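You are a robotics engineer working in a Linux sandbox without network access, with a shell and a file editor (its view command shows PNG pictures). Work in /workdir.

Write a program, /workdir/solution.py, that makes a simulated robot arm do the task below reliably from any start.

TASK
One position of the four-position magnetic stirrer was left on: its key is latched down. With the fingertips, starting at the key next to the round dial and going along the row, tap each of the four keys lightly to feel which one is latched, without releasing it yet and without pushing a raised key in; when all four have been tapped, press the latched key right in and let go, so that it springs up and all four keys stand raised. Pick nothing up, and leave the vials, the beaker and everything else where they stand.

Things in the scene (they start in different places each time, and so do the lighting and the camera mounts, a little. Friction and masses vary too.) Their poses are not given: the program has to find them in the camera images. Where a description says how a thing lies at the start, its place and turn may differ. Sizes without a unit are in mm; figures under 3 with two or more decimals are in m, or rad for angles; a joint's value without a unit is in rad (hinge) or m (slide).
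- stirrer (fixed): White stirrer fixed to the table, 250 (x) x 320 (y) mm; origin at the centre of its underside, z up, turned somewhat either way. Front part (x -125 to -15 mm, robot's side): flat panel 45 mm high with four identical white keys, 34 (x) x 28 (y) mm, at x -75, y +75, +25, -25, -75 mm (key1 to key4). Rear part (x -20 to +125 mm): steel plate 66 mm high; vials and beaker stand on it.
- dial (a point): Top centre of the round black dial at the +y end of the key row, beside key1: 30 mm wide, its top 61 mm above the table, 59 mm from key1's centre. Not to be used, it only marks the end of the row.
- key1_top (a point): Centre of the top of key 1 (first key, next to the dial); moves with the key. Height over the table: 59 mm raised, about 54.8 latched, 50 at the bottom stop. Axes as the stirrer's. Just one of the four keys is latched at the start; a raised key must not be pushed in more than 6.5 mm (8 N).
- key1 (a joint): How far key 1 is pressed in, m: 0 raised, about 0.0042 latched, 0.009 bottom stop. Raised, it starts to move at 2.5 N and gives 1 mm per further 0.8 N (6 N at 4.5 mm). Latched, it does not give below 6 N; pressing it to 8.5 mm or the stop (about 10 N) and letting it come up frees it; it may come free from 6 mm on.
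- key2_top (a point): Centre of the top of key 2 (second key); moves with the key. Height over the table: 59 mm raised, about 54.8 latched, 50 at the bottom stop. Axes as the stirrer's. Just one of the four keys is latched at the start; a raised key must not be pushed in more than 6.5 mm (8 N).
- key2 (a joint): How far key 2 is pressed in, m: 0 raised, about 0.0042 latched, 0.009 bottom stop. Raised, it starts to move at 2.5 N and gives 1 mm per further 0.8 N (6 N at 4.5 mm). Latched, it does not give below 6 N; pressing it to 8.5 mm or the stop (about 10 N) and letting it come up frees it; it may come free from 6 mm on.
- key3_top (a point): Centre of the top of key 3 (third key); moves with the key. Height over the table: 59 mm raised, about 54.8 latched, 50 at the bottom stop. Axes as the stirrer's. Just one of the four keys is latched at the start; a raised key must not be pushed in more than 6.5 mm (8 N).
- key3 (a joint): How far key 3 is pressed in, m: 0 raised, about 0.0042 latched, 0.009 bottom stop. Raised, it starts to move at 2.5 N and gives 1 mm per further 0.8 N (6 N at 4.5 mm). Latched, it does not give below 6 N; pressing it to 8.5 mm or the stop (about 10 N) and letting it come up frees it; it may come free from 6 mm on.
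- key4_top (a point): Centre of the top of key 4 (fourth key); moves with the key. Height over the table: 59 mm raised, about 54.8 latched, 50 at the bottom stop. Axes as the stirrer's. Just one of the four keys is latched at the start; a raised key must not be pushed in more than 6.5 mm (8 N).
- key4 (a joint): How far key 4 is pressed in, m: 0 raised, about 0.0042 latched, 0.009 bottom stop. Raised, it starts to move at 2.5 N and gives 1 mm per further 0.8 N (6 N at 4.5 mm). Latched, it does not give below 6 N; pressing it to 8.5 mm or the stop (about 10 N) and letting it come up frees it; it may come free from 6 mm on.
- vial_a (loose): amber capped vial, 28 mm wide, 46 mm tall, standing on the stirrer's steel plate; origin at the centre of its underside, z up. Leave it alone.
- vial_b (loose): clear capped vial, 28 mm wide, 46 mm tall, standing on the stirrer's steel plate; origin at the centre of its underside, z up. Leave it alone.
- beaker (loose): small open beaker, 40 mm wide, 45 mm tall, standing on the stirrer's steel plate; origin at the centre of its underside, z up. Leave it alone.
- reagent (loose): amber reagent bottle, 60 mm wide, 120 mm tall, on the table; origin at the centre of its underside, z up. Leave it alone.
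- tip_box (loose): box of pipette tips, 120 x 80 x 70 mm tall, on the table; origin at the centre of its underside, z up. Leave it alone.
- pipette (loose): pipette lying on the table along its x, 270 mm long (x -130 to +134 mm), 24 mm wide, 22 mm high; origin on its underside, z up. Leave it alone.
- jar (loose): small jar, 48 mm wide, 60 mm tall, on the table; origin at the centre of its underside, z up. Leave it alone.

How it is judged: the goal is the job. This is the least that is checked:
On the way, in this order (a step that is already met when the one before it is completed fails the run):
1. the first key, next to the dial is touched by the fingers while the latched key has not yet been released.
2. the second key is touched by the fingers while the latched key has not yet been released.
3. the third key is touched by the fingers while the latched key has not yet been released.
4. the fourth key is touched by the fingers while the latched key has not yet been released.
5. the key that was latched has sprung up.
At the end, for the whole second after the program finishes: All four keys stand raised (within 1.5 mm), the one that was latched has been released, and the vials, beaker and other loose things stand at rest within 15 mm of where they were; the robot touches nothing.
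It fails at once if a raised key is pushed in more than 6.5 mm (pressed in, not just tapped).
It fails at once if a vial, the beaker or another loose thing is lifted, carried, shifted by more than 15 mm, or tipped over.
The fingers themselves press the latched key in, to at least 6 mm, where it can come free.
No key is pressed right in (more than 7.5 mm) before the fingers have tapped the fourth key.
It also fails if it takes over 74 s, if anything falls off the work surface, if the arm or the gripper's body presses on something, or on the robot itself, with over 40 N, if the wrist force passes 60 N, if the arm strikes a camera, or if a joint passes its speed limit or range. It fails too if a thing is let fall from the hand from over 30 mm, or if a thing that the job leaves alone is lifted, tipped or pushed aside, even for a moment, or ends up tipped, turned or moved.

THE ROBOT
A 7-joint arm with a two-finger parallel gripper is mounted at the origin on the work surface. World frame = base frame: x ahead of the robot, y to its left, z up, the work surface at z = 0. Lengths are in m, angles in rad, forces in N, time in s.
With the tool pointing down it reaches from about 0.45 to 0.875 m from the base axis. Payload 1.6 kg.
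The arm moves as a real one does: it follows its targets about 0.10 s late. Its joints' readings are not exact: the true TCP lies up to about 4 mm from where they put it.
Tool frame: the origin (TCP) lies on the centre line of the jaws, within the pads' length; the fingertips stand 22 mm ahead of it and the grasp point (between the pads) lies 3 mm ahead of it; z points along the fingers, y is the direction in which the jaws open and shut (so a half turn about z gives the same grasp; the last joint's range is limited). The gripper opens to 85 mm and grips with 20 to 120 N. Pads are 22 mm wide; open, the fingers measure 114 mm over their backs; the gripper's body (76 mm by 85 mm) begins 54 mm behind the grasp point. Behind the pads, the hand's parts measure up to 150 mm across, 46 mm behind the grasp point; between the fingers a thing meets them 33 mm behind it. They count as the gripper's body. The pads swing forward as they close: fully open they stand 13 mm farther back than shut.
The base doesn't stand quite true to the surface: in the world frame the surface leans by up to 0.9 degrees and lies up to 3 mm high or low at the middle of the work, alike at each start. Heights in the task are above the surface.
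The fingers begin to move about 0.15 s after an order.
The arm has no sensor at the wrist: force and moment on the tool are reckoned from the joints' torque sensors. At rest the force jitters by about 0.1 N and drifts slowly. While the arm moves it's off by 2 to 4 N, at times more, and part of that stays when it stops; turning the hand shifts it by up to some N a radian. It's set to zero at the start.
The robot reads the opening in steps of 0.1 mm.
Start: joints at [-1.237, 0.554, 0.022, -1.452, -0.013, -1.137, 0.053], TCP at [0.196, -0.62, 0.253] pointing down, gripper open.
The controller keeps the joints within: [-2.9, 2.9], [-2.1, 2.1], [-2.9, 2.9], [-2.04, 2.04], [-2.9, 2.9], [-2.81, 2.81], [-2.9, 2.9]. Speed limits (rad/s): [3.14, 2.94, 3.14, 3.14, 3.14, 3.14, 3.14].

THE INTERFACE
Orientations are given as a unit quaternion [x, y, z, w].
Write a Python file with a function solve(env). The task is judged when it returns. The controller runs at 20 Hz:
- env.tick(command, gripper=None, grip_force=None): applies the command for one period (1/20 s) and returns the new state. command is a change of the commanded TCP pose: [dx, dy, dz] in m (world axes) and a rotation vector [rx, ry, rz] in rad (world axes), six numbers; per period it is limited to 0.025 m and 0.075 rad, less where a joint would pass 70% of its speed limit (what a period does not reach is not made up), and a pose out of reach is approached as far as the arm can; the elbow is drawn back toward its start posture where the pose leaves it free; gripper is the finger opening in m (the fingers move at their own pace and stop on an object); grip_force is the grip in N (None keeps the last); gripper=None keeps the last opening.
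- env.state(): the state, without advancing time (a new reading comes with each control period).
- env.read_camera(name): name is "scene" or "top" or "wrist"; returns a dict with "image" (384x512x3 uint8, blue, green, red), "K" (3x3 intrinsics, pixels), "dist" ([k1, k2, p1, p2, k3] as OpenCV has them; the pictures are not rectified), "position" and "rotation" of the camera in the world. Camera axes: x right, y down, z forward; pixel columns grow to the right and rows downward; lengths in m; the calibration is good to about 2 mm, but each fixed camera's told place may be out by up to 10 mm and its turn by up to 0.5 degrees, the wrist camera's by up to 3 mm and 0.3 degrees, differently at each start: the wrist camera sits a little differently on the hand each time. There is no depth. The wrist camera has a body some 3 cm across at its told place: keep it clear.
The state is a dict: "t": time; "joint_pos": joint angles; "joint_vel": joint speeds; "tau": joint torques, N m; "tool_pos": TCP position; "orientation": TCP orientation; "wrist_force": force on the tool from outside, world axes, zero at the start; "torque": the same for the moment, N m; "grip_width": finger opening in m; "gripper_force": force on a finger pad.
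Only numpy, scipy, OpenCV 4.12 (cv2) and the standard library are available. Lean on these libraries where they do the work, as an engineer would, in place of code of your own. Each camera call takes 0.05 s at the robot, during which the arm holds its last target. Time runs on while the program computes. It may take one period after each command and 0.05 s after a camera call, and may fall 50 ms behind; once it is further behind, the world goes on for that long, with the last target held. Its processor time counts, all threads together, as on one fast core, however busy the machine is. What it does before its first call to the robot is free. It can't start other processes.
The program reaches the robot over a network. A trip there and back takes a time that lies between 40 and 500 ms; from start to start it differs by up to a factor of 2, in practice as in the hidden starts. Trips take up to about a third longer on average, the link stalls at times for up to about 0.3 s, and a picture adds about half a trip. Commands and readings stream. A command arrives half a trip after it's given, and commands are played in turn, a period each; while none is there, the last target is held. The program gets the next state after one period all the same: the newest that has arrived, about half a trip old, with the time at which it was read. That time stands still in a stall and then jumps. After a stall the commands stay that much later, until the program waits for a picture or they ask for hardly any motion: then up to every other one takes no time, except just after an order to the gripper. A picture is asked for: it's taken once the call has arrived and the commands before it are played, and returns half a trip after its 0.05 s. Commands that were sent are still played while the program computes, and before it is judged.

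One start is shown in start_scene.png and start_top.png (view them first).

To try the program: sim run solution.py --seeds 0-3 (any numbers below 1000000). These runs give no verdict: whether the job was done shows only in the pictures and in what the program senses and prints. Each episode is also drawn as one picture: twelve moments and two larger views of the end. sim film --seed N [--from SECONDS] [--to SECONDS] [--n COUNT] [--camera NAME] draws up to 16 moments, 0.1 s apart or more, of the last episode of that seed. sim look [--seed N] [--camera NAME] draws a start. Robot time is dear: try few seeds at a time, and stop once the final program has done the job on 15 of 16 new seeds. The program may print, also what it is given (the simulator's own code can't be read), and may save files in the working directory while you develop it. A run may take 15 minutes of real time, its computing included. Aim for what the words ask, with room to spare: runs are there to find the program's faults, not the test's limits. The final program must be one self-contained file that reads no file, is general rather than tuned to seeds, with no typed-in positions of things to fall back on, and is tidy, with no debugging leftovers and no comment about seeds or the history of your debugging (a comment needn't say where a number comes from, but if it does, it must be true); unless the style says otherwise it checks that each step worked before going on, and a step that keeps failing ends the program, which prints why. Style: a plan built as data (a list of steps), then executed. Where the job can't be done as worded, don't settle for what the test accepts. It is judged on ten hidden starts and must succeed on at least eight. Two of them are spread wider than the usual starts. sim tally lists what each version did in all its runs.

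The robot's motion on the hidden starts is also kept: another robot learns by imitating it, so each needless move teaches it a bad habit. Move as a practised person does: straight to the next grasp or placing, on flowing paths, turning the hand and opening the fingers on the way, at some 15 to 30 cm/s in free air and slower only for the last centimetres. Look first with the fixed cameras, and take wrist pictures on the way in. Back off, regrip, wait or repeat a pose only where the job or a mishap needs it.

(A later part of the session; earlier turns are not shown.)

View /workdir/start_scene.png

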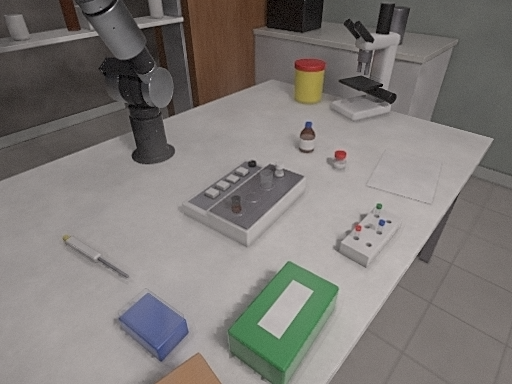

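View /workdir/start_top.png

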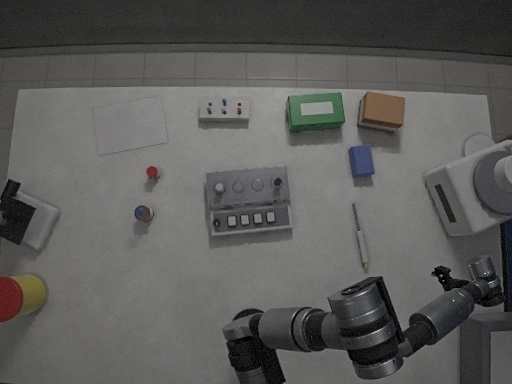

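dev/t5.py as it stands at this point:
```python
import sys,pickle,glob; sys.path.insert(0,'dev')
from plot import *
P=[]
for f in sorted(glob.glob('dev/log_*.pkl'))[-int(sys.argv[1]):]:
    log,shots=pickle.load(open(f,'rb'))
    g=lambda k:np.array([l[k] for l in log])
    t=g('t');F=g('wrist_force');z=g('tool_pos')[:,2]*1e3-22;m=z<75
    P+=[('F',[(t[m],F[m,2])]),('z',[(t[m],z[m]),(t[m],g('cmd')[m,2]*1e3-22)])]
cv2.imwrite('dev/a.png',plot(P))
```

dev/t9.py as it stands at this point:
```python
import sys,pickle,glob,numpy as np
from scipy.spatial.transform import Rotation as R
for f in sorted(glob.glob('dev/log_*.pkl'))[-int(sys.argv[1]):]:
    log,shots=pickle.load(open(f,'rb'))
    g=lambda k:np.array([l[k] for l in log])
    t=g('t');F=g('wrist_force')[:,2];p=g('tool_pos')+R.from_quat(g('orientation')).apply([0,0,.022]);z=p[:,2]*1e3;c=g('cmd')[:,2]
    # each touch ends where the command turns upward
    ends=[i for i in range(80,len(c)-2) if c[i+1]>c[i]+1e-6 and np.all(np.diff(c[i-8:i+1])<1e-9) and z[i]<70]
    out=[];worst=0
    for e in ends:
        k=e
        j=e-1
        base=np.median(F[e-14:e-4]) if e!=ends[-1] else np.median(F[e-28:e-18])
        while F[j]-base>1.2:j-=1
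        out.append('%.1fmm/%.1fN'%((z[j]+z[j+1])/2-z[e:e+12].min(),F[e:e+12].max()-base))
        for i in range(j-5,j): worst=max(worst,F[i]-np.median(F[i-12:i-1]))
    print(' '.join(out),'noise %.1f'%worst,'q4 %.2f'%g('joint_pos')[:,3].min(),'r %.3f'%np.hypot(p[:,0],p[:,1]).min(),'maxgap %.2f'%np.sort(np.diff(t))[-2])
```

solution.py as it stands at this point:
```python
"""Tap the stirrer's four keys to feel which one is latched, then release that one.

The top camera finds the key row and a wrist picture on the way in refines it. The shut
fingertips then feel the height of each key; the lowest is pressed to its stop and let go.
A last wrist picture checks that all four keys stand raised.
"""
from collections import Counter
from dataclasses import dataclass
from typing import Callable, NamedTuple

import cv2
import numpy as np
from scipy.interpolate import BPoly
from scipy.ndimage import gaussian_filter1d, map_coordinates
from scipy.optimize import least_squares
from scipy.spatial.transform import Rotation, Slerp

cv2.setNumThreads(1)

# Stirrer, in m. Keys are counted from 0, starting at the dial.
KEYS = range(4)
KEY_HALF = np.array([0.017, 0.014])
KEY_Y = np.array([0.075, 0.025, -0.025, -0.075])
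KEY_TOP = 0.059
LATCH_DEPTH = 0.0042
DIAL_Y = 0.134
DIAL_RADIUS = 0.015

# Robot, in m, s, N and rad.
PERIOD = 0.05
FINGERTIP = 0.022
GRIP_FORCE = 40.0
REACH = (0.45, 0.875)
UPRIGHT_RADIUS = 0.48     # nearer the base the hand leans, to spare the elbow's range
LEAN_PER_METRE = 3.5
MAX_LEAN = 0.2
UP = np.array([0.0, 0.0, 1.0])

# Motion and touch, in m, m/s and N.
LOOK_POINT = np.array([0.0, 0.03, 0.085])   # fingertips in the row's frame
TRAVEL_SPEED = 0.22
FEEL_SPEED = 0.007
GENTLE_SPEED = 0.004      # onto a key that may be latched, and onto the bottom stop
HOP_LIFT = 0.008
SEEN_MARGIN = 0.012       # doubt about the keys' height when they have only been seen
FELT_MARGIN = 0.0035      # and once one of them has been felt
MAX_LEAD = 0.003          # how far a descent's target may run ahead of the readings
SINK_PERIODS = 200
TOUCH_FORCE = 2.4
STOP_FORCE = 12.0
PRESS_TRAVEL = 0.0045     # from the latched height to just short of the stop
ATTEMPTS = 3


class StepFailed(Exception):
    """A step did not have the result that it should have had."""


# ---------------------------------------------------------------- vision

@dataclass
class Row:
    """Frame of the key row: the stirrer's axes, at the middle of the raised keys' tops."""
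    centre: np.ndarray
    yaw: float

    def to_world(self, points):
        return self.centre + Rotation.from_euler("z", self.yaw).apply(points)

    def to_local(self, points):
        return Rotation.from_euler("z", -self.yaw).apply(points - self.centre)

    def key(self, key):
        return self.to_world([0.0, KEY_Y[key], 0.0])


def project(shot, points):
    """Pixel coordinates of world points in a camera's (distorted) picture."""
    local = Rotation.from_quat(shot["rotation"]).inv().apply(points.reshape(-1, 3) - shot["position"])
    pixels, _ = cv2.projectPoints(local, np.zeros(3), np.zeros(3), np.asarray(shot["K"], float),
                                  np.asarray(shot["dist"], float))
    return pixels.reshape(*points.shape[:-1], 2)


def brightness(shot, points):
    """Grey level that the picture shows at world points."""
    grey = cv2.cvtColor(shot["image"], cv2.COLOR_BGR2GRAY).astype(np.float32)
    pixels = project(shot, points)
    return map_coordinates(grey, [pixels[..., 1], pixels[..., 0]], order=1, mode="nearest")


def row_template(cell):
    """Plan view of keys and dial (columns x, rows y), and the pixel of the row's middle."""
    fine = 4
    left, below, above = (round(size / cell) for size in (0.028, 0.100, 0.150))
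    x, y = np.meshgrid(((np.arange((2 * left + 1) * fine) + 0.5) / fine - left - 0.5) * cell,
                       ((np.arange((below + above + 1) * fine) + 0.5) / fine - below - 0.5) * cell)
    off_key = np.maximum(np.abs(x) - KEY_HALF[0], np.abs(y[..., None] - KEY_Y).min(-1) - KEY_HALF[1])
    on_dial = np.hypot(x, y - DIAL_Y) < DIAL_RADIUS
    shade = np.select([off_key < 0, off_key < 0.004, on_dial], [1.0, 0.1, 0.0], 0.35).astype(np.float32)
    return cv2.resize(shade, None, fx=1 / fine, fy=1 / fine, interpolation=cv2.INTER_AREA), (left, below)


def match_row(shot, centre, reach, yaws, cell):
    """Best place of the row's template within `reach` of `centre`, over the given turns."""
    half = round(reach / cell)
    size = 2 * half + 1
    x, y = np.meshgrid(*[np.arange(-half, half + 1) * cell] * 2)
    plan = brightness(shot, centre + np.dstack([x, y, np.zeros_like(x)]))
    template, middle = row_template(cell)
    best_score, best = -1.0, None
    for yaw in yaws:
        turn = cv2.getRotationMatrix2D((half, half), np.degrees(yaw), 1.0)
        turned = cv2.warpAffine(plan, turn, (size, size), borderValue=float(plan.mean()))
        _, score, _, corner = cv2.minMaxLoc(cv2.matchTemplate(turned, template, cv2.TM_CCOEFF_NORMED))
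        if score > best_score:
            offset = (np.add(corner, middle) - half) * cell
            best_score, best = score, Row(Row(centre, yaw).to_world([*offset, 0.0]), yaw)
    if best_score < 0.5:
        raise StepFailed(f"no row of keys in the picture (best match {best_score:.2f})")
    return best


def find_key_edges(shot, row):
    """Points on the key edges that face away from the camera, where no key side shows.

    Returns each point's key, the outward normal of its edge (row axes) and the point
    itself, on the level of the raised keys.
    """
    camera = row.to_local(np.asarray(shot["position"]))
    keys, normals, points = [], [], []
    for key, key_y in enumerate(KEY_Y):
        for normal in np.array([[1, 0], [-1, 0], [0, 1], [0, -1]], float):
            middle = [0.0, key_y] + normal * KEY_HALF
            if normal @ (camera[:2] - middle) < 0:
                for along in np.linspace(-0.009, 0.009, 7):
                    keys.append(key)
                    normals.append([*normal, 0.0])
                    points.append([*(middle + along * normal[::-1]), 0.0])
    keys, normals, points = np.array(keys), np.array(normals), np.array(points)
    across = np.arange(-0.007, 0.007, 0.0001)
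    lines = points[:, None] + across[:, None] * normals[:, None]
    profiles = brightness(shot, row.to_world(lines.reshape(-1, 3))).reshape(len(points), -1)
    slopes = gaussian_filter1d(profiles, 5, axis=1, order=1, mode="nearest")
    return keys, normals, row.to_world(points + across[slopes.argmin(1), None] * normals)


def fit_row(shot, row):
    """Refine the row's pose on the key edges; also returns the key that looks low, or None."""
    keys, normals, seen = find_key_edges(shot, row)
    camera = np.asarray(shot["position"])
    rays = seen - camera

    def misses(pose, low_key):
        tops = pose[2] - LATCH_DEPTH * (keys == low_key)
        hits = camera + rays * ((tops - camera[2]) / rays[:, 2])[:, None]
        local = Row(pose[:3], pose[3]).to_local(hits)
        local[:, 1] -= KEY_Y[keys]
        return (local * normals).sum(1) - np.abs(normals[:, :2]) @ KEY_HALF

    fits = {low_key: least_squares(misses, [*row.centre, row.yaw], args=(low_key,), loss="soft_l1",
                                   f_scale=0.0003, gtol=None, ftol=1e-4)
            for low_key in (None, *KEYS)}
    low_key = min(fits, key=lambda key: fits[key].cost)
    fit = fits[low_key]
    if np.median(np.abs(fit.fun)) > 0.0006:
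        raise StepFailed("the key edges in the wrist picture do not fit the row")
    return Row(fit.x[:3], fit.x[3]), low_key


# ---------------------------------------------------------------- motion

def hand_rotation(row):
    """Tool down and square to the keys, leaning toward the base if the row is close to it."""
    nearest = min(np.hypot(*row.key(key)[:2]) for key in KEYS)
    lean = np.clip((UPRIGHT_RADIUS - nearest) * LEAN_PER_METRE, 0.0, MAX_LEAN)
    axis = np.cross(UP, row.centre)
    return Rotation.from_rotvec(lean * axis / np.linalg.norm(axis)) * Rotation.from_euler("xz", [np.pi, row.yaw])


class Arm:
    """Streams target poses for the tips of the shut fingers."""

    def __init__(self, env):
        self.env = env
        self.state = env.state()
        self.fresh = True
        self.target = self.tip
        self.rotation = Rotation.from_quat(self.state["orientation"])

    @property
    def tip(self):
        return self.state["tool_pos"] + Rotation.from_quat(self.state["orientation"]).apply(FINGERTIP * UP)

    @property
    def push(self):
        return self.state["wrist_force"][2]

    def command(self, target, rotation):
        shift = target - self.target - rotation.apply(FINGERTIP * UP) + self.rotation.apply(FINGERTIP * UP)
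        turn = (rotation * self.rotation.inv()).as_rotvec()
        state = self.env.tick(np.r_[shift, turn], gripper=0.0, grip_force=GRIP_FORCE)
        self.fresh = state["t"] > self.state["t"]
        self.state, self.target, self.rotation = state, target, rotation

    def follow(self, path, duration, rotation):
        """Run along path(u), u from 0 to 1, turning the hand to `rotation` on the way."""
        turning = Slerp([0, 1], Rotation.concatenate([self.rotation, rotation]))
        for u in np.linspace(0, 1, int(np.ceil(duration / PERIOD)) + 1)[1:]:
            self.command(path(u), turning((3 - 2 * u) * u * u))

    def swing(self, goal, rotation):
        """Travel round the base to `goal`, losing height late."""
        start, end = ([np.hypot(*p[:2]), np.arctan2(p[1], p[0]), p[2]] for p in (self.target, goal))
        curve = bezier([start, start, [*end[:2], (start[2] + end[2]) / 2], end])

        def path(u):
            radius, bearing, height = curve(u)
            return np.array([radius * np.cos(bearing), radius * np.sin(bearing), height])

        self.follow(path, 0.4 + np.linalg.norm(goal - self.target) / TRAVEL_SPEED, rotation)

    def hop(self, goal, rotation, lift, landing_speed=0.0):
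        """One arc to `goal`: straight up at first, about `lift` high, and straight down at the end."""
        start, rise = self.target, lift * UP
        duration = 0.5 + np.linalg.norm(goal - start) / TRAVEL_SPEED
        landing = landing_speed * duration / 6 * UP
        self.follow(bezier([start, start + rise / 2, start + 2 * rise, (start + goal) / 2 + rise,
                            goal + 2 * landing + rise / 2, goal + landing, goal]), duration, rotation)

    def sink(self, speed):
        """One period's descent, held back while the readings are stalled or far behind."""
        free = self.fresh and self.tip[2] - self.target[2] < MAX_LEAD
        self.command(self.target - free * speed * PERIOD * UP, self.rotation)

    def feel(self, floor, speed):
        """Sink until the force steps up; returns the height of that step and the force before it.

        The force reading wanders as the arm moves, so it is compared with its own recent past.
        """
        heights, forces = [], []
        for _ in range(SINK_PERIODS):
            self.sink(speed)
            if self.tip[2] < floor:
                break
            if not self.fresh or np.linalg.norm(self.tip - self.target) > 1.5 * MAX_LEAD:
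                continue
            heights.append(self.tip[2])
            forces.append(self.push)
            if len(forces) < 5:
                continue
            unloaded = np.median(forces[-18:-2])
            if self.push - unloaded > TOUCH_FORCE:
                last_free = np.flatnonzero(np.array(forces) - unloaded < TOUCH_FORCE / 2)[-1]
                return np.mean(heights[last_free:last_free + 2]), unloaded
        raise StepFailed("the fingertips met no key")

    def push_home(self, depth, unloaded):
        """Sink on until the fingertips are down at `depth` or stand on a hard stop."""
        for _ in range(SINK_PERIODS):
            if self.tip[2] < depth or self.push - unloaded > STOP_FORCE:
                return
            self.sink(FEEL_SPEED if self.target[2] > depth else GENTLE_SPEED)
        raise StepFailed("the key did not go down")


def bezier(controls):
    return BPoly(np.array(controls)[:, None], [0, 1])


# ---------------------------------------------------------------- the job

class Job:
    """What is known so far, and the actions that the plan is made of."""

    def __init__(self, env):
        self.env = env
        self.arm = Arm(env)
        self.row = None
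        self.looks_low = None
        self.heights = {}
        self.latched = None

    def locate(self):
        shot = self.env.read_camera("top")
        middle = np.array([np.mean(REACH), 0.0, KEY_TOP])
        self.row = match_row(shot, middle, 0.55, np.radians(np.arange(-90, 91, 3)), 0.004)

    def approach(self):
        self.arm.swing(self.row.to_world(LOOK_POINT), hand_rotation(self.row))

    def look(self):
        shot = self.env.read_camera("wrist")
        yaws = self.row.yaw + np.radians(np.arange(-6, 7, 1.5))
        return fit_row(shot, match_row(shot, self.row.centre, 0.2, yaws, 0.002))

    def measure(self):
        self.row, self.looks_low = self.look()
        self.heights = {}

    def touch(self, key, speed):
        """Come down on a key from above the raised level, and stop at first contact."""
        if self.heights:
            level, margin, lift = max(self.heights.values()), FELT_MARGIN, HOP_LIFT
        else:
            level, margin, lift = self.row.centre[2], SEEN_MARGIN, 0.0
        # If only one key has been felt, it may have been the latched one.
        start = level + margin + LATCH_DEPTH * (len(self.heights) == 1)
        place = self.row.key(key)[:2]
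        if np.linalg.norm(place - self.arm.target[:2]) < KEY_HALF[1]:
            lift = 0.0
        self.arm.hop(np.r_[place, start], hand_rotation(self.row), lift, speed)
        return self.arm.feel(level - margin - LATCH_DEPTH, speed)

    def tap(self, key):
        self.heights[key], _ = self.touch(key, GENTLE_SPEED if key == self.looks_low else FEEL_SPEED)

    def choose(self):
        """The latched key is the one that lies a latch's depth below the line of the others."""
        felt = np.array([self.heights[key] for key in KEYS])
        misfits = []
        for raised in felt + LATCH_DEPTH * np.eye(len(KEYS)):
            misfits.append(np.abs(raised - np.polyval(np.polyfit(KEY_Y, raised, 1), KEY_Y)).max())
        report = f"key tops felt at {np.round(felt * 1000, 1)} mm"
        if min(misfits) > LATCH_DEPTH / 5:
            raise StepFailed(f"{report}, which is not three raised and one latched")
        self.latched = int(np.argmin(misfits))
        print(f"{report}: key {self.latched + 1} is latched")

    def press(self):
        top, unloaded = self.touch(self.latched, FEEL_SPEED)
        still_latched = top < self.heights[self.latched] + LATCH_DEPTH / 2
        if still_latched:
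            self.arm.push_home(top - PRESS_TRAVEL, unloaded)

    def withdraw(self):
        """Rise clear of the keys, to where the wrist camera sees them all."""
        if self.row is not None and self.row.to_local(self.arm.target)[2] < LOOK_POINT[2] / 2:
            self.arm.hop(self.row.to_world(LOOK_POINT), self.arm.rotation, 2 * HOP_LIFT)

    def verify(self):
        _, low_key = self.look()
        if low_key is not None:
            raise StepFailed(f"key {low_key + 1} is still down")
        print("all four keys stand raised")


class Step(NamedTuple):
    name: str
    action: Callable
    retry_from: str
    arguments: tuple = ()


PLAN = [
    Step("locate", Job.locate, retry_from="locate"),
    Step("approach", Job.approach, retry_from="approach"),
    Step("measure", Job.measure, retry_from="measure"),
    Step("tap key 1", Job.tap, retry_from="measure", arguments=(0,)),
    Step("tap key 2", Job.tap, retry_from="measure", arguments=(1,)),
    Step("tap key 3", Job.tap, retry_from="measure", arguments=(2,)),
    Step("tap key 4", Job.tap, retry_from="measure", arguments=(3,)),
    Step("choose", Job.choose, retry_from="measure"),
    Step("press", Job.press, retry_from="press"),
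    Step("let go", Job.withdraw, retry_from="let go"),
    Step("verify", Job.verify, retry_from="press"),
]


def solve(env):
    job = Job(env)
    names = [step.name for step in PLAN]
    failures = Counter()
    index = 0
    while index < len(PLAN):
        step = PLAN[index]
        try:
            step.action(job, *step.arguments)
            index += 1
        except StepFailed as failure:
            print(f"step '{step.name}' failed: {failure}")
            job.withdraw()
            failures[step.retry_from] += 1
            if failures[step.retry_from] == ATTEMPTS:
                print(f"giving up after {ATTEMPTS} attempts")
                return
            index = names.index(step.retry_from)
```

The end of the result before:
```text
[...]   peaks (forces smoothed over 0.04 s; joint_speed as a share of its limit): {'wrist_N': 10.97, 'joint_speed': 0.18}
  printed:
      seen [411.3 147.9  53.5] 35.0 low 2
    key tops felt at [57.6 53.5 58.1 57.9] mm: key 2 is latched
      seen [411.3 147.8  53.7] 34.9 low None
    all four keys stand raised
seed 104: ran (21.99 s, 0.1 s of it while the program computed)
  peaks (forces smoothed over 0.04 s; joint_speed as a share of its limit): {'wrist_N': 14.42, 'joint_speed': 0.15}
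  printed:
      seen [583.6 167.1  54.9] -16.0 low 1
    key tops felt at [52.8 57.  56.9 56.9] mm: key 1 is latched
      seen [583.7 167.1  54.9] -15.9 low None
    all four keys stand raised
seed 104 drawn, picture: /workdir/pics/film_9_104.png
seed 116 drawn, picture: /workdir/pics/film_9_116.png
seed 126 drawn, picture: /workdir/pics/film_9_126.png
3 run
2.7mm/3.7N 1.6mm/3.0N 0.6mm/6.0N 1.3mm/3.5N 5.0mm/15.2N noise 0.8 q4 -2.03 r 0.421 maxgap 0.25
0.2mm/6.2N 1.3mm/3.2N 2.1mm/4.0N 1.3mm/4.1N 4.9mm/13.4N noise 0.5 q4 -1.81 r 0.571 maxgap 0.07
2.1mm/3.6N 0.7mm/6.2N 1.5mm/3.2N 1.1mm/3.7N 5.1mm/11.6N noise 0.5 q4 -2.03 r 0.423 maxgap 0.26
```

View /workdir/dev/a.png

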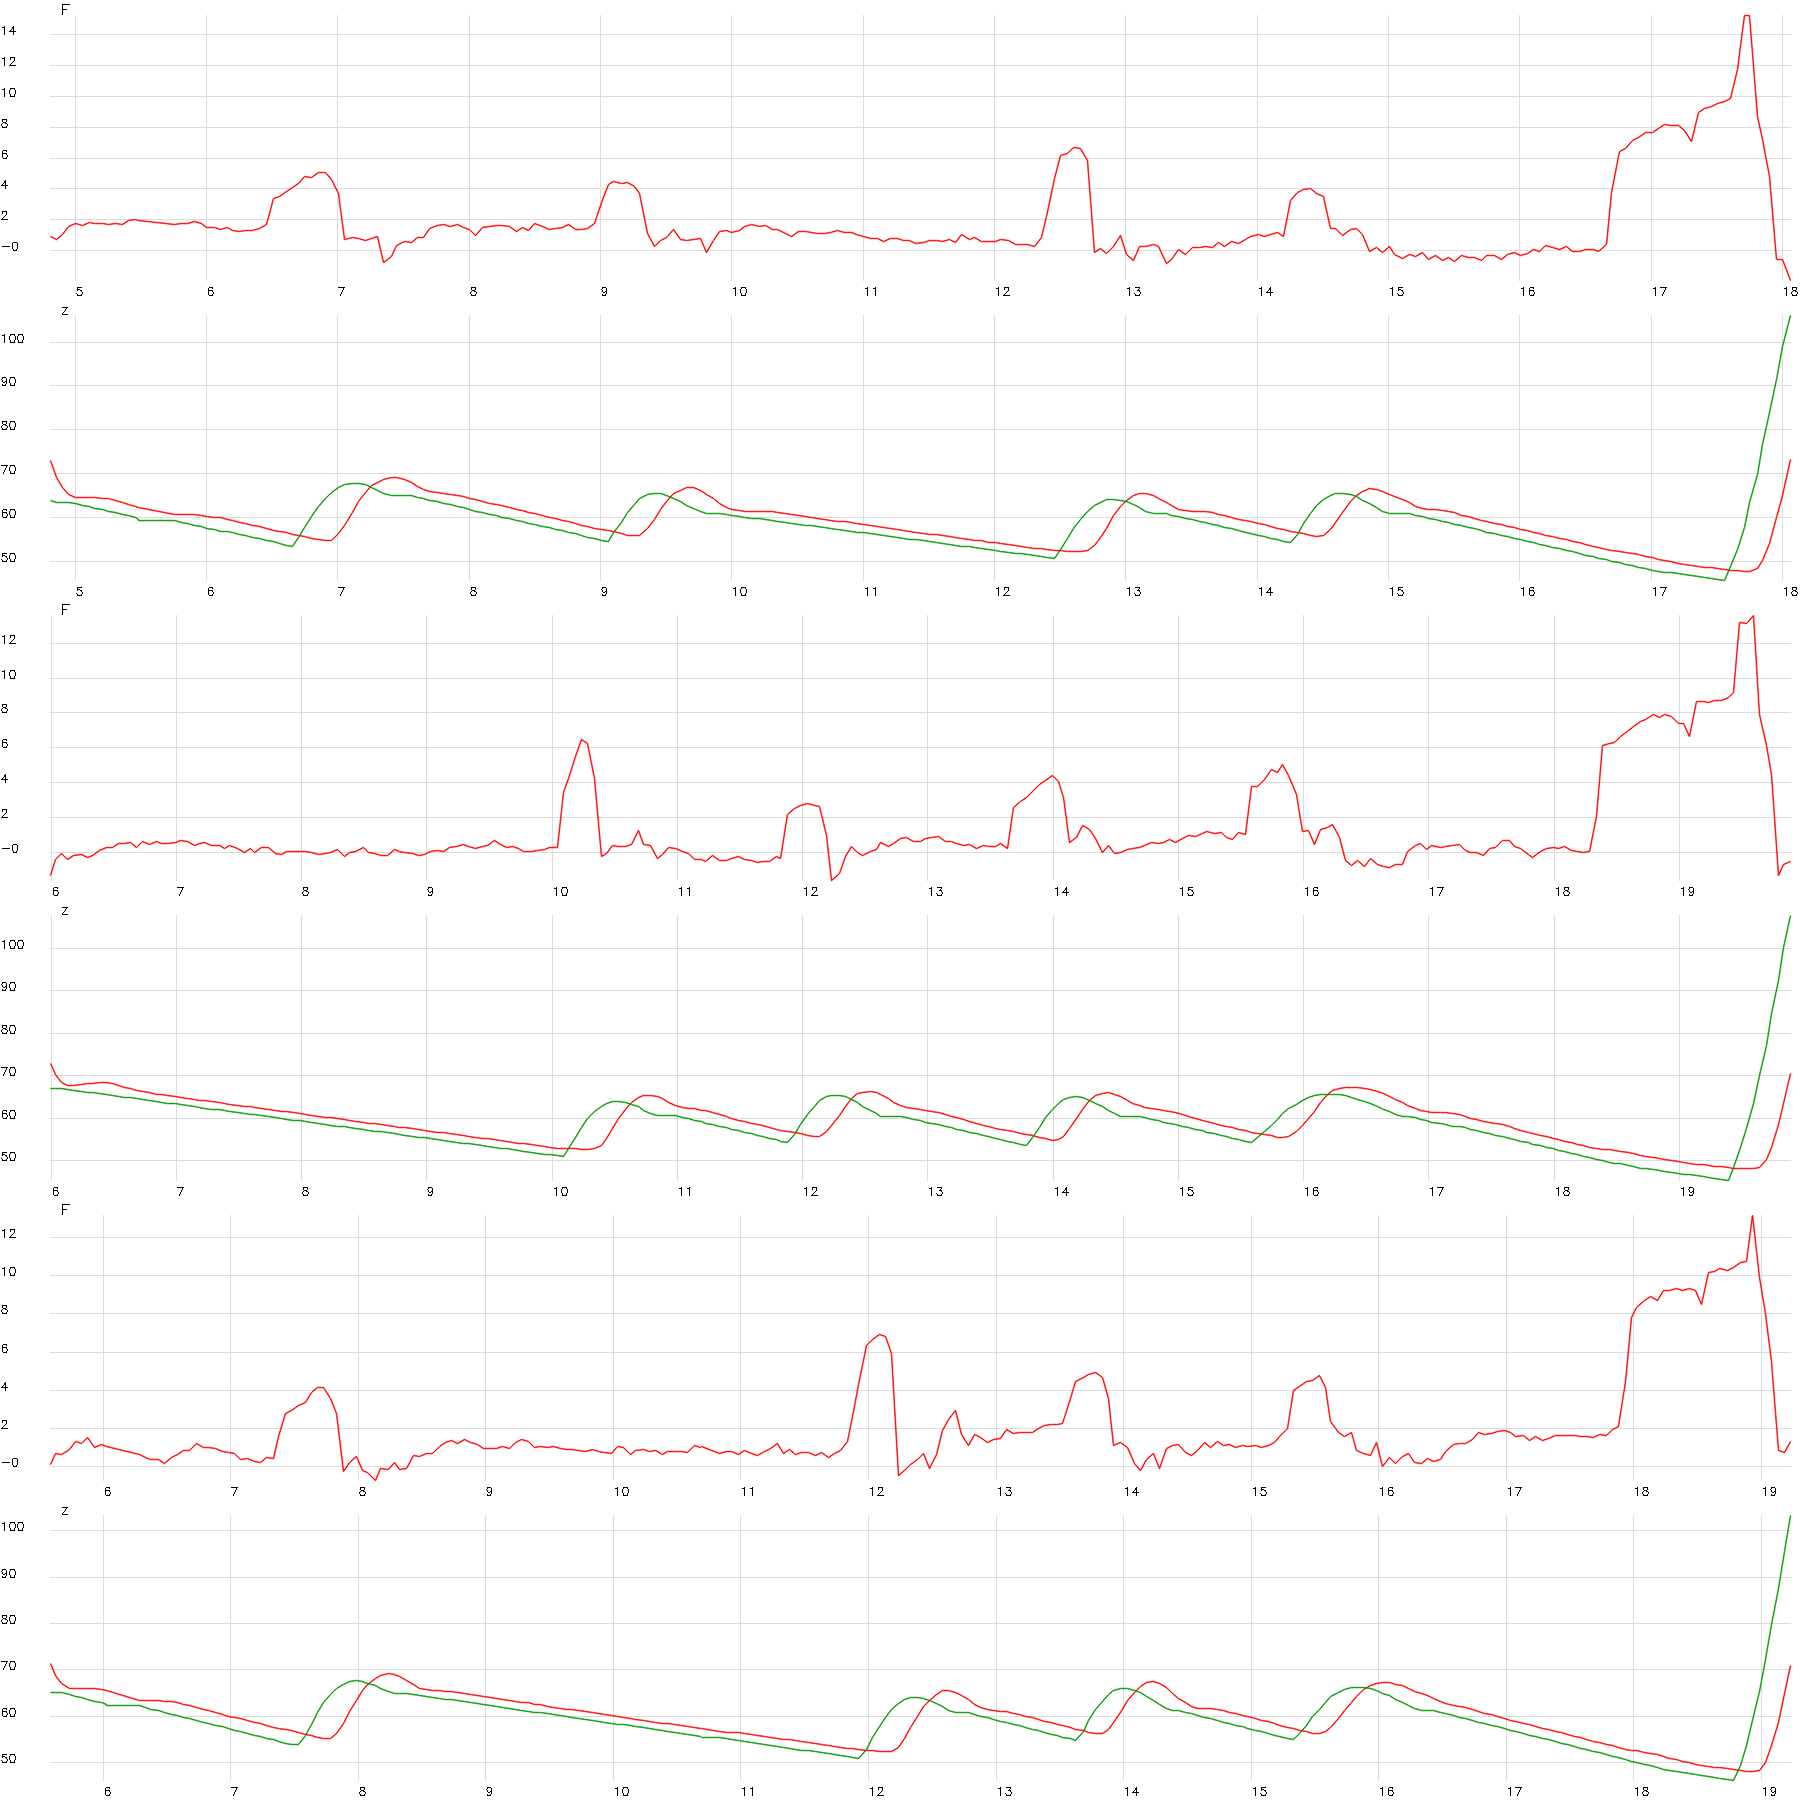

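```bash
cd /workdir; python3 - <<'E'
s=open('solution.py').read()
def rep(a,b):
    global s
    assert s.count(a)==1,a
    s=s.replace(a,b)
rep('''FEEL_SPEED = 0.007
GENTLE_SPEED = 0.004      # onto a key that may be latched, and onto the bottom stop
''','''SINK_SPEED = 0.010
TOUCH_SPEED = 0.004       # where a key's top or its bottom stop is expected
''')
rep('''FELT_MARGIN = 0.0035      # and once one of them has been felt
MAX_LEAD = 0.003          # how far a descent's target may run ahead of the readings
''','''FELT_MARGIN = 0.003       # and once one of them has been felt
SETTLED = 0.005           # fingertips this close to their target have finished a hop
''')
rep('TOUCH_FORCE = 2.4','TOUCH_FORCE = 1.7')
rep('''    def sink(self, speed):
        """One period's descent, held back while the readings are stalled or far behind."""
        free = self.fresh and self.tip[2] - self.target[2] < MAX_LEAD
''','''    def sink(self, slow_from):
        """One period's descent, held back while the readings are stalled or far behind."""
        speed = SINK_SPEED if self.target[2] > slow_from else TOUCH_SPEED
        free = self.fresh and self.tip[2] - self.target[2] < 0.0015 + 0.35 * speed
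''')
rep('def feel(self, floor, speed)','def feel(self, slow_from, floor)')
rep('self.sink(speed)','self.sink(slow_from)')
rep('1.5 * MAX_LEAD','SETTLED')
rep('self.sink(FEEL_SPEED if self.target[2] > depth else GENTLE_SPEED)','self.sink(depth)')
a=s.index('    def touch(');b=s.index('    def choose(')
s=s[:a]+'''    def touch(self, key):
        """Come down on a key from above the raised level, and stop at first contact.

        How the keys looked only decides where to slow down, never where to start or stop.
        """
        drop = LATCH_DEPTH * np.array([other == self.looks_low for other in KEYS])
        if self.heights:
            level = max(self.heights.values())
            # If only one key has been felt, it may have been the latched one.
            start = level + FELT_MARGIN + LATCH_DEPTH * (len(self.heights) == 1)
            slow_from = max(top + drop[other] for other, top in self.heights.items()) + FELT_MARGIN - drop[key]
            floor = level - LATCH_DEPTH - FELT_MARGIN
        else:
            start = self.row.centre[2] + SEEN_MARGIN
            slow_from = start - FELT_MARGIN - drop[key]
            floor = self.row.centre[2] - LATCH_DEPTH - SEEN_MARGIN
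        goal = np.r_[self.row.key(key)[:2], start]
        from_other_key = self.arm.target[2] < start and np.hypot(*(goal - self.arm.target)[:2]) > KEY_HALF[1]
        self.arm.hop(goal, hand_rotation(self.row), HOP_LIFT if from_other_key else 0.0, SINK_SPEED)
        return self.arm.feel(slow_from, floor)

    def tap(self, key):
        self.heights[key], _ = self.touch(key)

'''+s[b:]
rep('self.touch(self.latched, FEEL_SPEED)','self.touch(self.latched)')
open('solution.py','w').write(s)
E
cat solution.py dev/wrap.py > dev/run.py; sim run dev/run.py --seeds 200-203; python3 dev/t5.py 3; python3 dev/t9.py 4
```

View /workdir/dev/a.png

View /workdir/pics/film_9_126.png

```text
seed 200: ran (20.95 s, 0.1 s of it while the program computed)
  peaks (forces smoothed over 0.04 s; joint_speed as a share of its limit): {'wrist_N': 17.88, 'joint_speed': 0.15}
  printed:
      seen [520.7  41.7  52.4] 2.5 low 3
    key tops felt at [56.8 56.7 52.1 56.4] mm: key 3 is latched
      seen [520.6  41.4  52.3] 2.6 low None
    all four keys stand raised
seed 201: ran (22.22 s, 0.1 s of it while the program computed)
  peaks (forces smoothed over 0.04 s; joint_speed as a share of its limit): {'wrist_N': 17.61, 'joint_speed': 0.14}
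  printed:
      seen [515.5 -81.5  52.3] -13.9 low 1
    key tops felt at [52.1 56.5 56.3 56. ] mm: key 1 is latched
      seen [515.4 -81.5  52. ] -13.9 low None
    all four keys stand raised
seed 202: ran (21.0 s, 0.1 s of it while the program computed)
  peaks (forces smoothed over 0.04 s; joint_speed as a share of its limit): {'wrist_N': 15.16, 'joint_speed': 0.17}
  printed:
      seen [414.7  44.7  53.1] 9.3 low 2
    key tops felt at [57.8 53.4 57.6 57.5] mm: key 2 is latched
      seen [414.7  44.6  53. ] 9.2 low None
    all four keys stand raised
seed 203: ran (19.89 s, 0.09 s of it while the program computed)
  peaks (forces smoothed over 0.04 s; joint_speed as a share of its limit): {'wrist_N': 20.02, 'joint_speed': 0.14}
  printed:
      seen [ 521.2 -126.1   50.1] -18.2 low 1
    key tops felt at [52.2 56.3 56.2 56. ] mm: key 1 is latched
      seen [ 521.3 -126.2   50.3] -18.2 low None
    all four keys stand raised
seed 200 drawn, picture: /workdir/pics/film_13_200.png
seed 201 drawn, picture: /workdir/pics/film_13_201.png
seed 202 drawn, picture: /workdir/pics/film_13_202.png
seed 203 drawn, picture: /workdir/pics/film_13_203.png
4 run
0.3mm/6.5N 0.8mm/2.9N 0.8mm/2.8N 0.6mm/3.3N 1.2mm/15.5N noise 3.5 q4 -1.90 r 0.534 maxgap 0.22
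0.7mm/2.9N 0.5mm/6.8N 0.7mm/2.8N 0.7mm/2.5N 5.0mm/14.9N noise 0.8 q4 -2.03 r 0.415 maxgap 0.07
0.8mm/3.3N 0.6mm/2.9N 0.3mm/6.4N 0.6mm/2.9N 4.7mm/16.8N noise 0.3 q4 -1.95 r 0.518 maxgap 0.18
1.2mm/6.8N 1.6mm/3.6N 1.5mm/3.1N 0.7mm/2.6N 4.8mm/17.8N noise 0.3 q4 -1.94 r 0.519 maxgap 0.25
```

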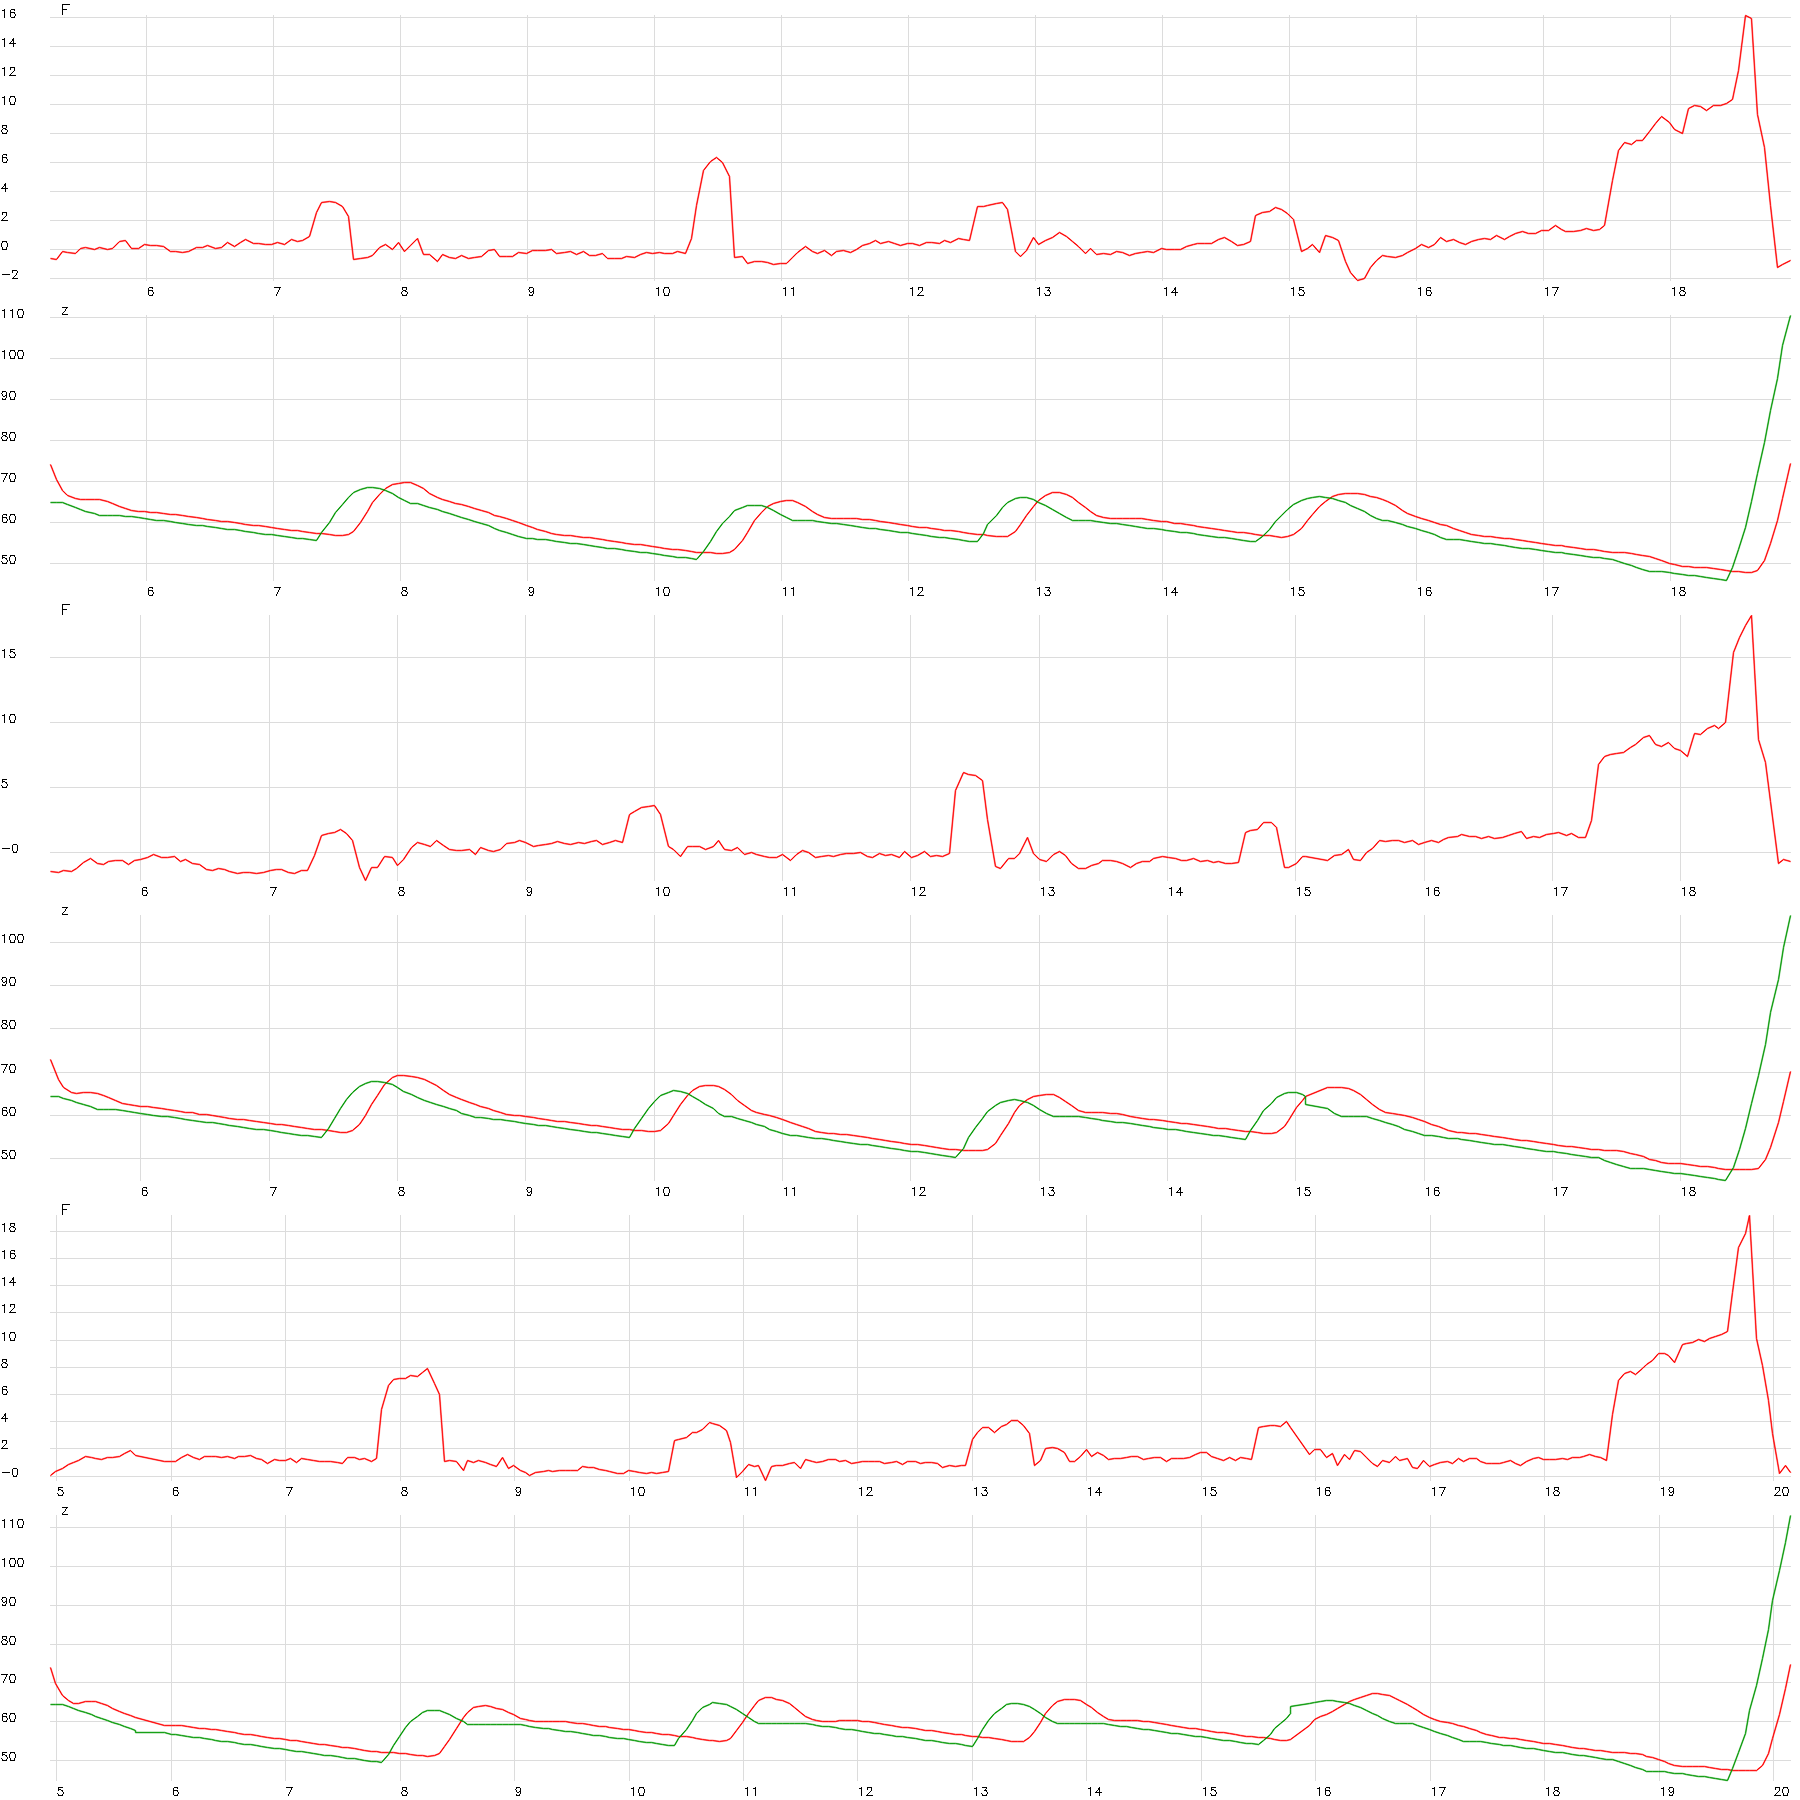

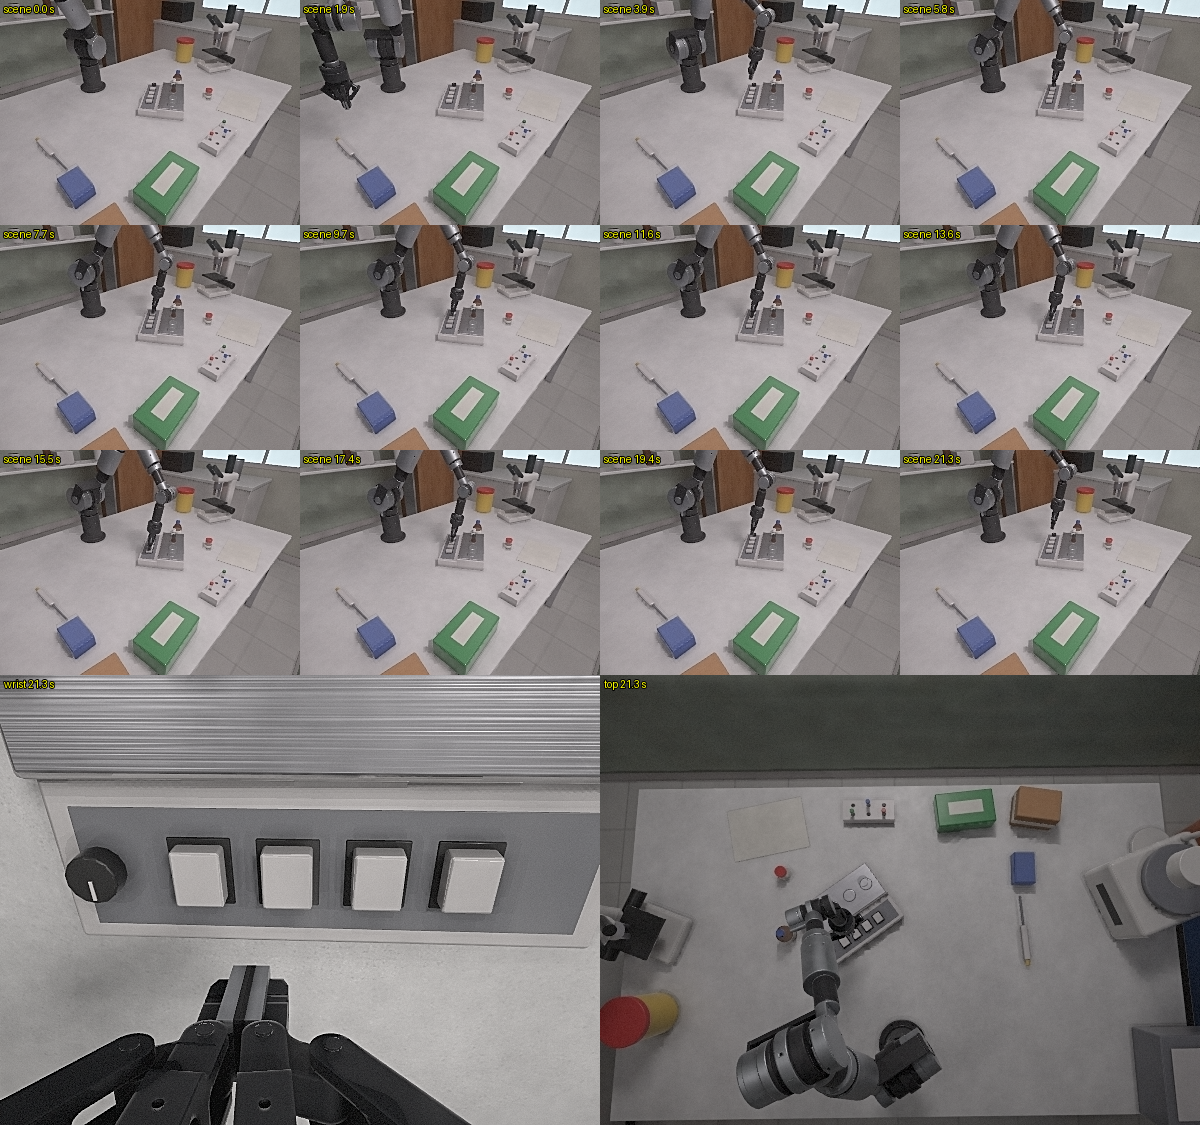

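```bash
cd /workdir; python3 - <<'E'
s=open('solution.py').read()
def rep(a,b):
    global s
    assert s.count(a)==1,a
    s=s.replace(a,b)
rep('< 0.0015 + 0.35 * speed','< LEAD_SLACK + LEAD_TIME * speed')
rep('SINK_PERIODS = 200\n','''LEAD_SLACK = 0.001        # a descent's target may lead the readings by this much,
LEAD_TIME = 0.35          # plus the way covered in this time
SINK_PERIODS = 200        # longest descent
''')
rep('# Motion and touch, in m, m/s and N.','# Motion and touch, in m, s and N.')
rep('''        self.fresh = True
''','''        self.fresh = True
        self.grip_order = {}
''')
rep('''    def command(self''','''    def shut_fingers(self):
        """The order goes out with the next motion command."""
        self.grip_order = {"gripper": 0.0, "grip_force": GRIP_FORCE}

    def command(self''')
rep('''gripper=0.0, grip_force=GRIP_FORCE)
''','''**self.grip_order)
        self.grip_order = {}
''')
rep('''        self.arm.swing(self.row.to_world(LOOK_POINT), hand_rotation(self.row))
''','''        self.arm.shut_fingers()
        self.arm.swing(self.row.to_world(LOOK_POINT), hand_rotation(self.row))
        if self.arm.state["grip_width"] > 0.002:
            raise StepFailed("the fingers did not shut")
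''')
open('solution.py','w').write(s)
w=open('dev/wrap.py').read()
w+='''
_feel=Arm.feel
_T=[]
def _f(self,a,b):
    i=len(self.env.log); r=_feel(self,a,b); _T.append((i,len(self.env.log),*r)); return r
Arm.feel=_f
_s2=solve
def solve(env):
    global _solve
    inner=_solve
    def both(e):
        inner(e)
        g=lambda k:np.array([l[k] for l in e.log])
        z=(g('tool_pos')+Rotation.from_quat(g('orientation')).apply([0,0,.022]))[:,2];F=g('wrist_force')[:,2]
        out=[];noise=0
        for n,(i,j,top,un) in enumerate(_T):
            k=j+14 if n<len(_T)-1 else len(z)
            out.append('%.1fmm/%.1fN'%((top-z[j:k].min())*1e3,F[j-1:k].max()-un))
            for m in range(i+9,j):
                if z[m]>top+.0005: noise=max(noise,F[m]-np.median(F[max(i+4,m-17):m-1]))
        print('  ',*out,'noise %.1f'%noise)
    _solve=both
    try:_s2(env)
    finally:_solve=inner
'''
open('dev/wrap.py','w').write(w)
E
cat solution.py dev/wrap.py > dev/run.py; sim run dev/run.py --seeds 300-305
```

```text
seed 300: ran (21.22 s, 0.09 s of it while the program computed)
  peaks (forces smoothed over 0.04 s; joint_speed as a share of its limit): {'wrist_N': 18.1, 'joint_speed': 0.15}
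  printed:
      seen [491.6 -59.3  53.6] -19.2 low 2
    key tops felt at [56.6 51.9 56.2 56. ] mm: key 2 is latched
      seen [491.5 -59.2  53.6] -19.2 low None
    all four keys stand raised
       0.6mm/2.3N 0.3mm/6.1N 0.6mm/2.8N 0.6mm/2.5N 4.8mm/17.7N noise 0.8
seed 301: ran (21.03 s, 0.1 s of it while the program computed)
  peaks (forces smoothed over 0.04 s; joint_speed as a share of its limit): {'wrist_N': 15.99, 'joint_speed': 0.17}
  printed:
      seen [451.2  16.5  53.3] 11.9 low 2
    key tops felt at [57.3 52.8 57.1 57.2] mm: key 2 is latched
      seen [450.9  16.3  53. ] 11.9 low None
    all four keys stand raised
       0.6mm/2.5N 0.4mm/6.1N 0.6mm/2.9N 0.9mm/3.2N 5.1mm/17.3N noise 0.4
seed 302: ran (21.11 s, 0.09 s of it while the program computed)
  peaks (forces smoothed over 0.04 s; joint_speed as a share of its limit): {'wrist_N': 12.11, 'joint_speed': 0.16}
  printed:
      seen [415.9 130.1  53.7] 0.8 low 4
    key tops felt at [58.3 58.1 58.  53.3] mm: key 4 is latched
      seen [416.  129.9  53.7] 0.7 low None
    all four keys stand raised
       0.7mm/3.0N 0.8mm/2.7N 0.7mm/2.9N 0.5mm/6.4N 5.0mm/13.1N noise 0.7
seed 303: ran (21.06 s, 0.1 s of it while the program computed)
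  peaks (forces smoothed over 0.04 s; joint_speed as a share of its limit): {'wrist_N': 13.39, 'joint_speed': 0.17}
  printed:
      seen [432.7  63.7  53. ] 19.5 low 3
    key tops felt at [57.8 57.6 53.2 57.7] mm: key 3 is latched
      seen [432.7  63.5  53.2] 19.5 low None
    all four keys stand raised
       0.9mm/2.9N 0.7mm/2.3N 0.5mm/6.1N 0.9mm/2.7N 5.0mm/13.9N noise 0.5
seed 304: ran (22.67 s, 0.06 s of it while the program computed)
  peaks (forces smoothed over 0.04 s; joint_speed as a share of its limit): {'wrist_N': 13.39, 'joint_speed': 0.16}
  printed:
      seen [474.7  43.2  52.2] -23.4 low 3
    key tops felt at [57.8 57.5 52.9 57.1] mm: key 3 is latched
      seen [474.7  43.3  52. ] -23.5 low None
    all four keys stand raised
       1.5mm/3.3N 1.2mm/3.1N 0.6mm/6.5N 1.0mm/2.8N 5.1mm/14.0N noise 0.7
seed 305: ran (20.41 s, 0.07 s of it while the program computed)
  peaks (forces smoothed over 0.04 s; joint_speed as a share of its limit): {'wrist_N': 16.57, 'joint_speed': 0.15}
  printed:
      seen [520.9 -12.4  51.9] -21.2 low 4
    key tops felt at [56.8 56.6 56.4 51.7] mm: key 4 is latched
      seen [520.9 -12.4  51.9] -21.3 low None
    all four keys stand raised
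       0.5mm/2.2N 0.5mm/2.5N 0.5mm/2.2N 0.5mm/6.0N 4.7mm/17.1N noise 0.9
seed 300 drawn, picture: /workdir/pics/film_19_300.png
seed 301 drawn, picture: /workdir/pics/film_19_301.png
seed 302 drawn, picture: /workdir/pics/film_19_302.png
seed 303 drawn, picture: /workdir/pics/film_19_303.png
seed 304 drawn, picture: /workdir/pics/film_19_304.png
seed 305 drawn, picture: /workdir/pics/film_19_305.png
6 run
```

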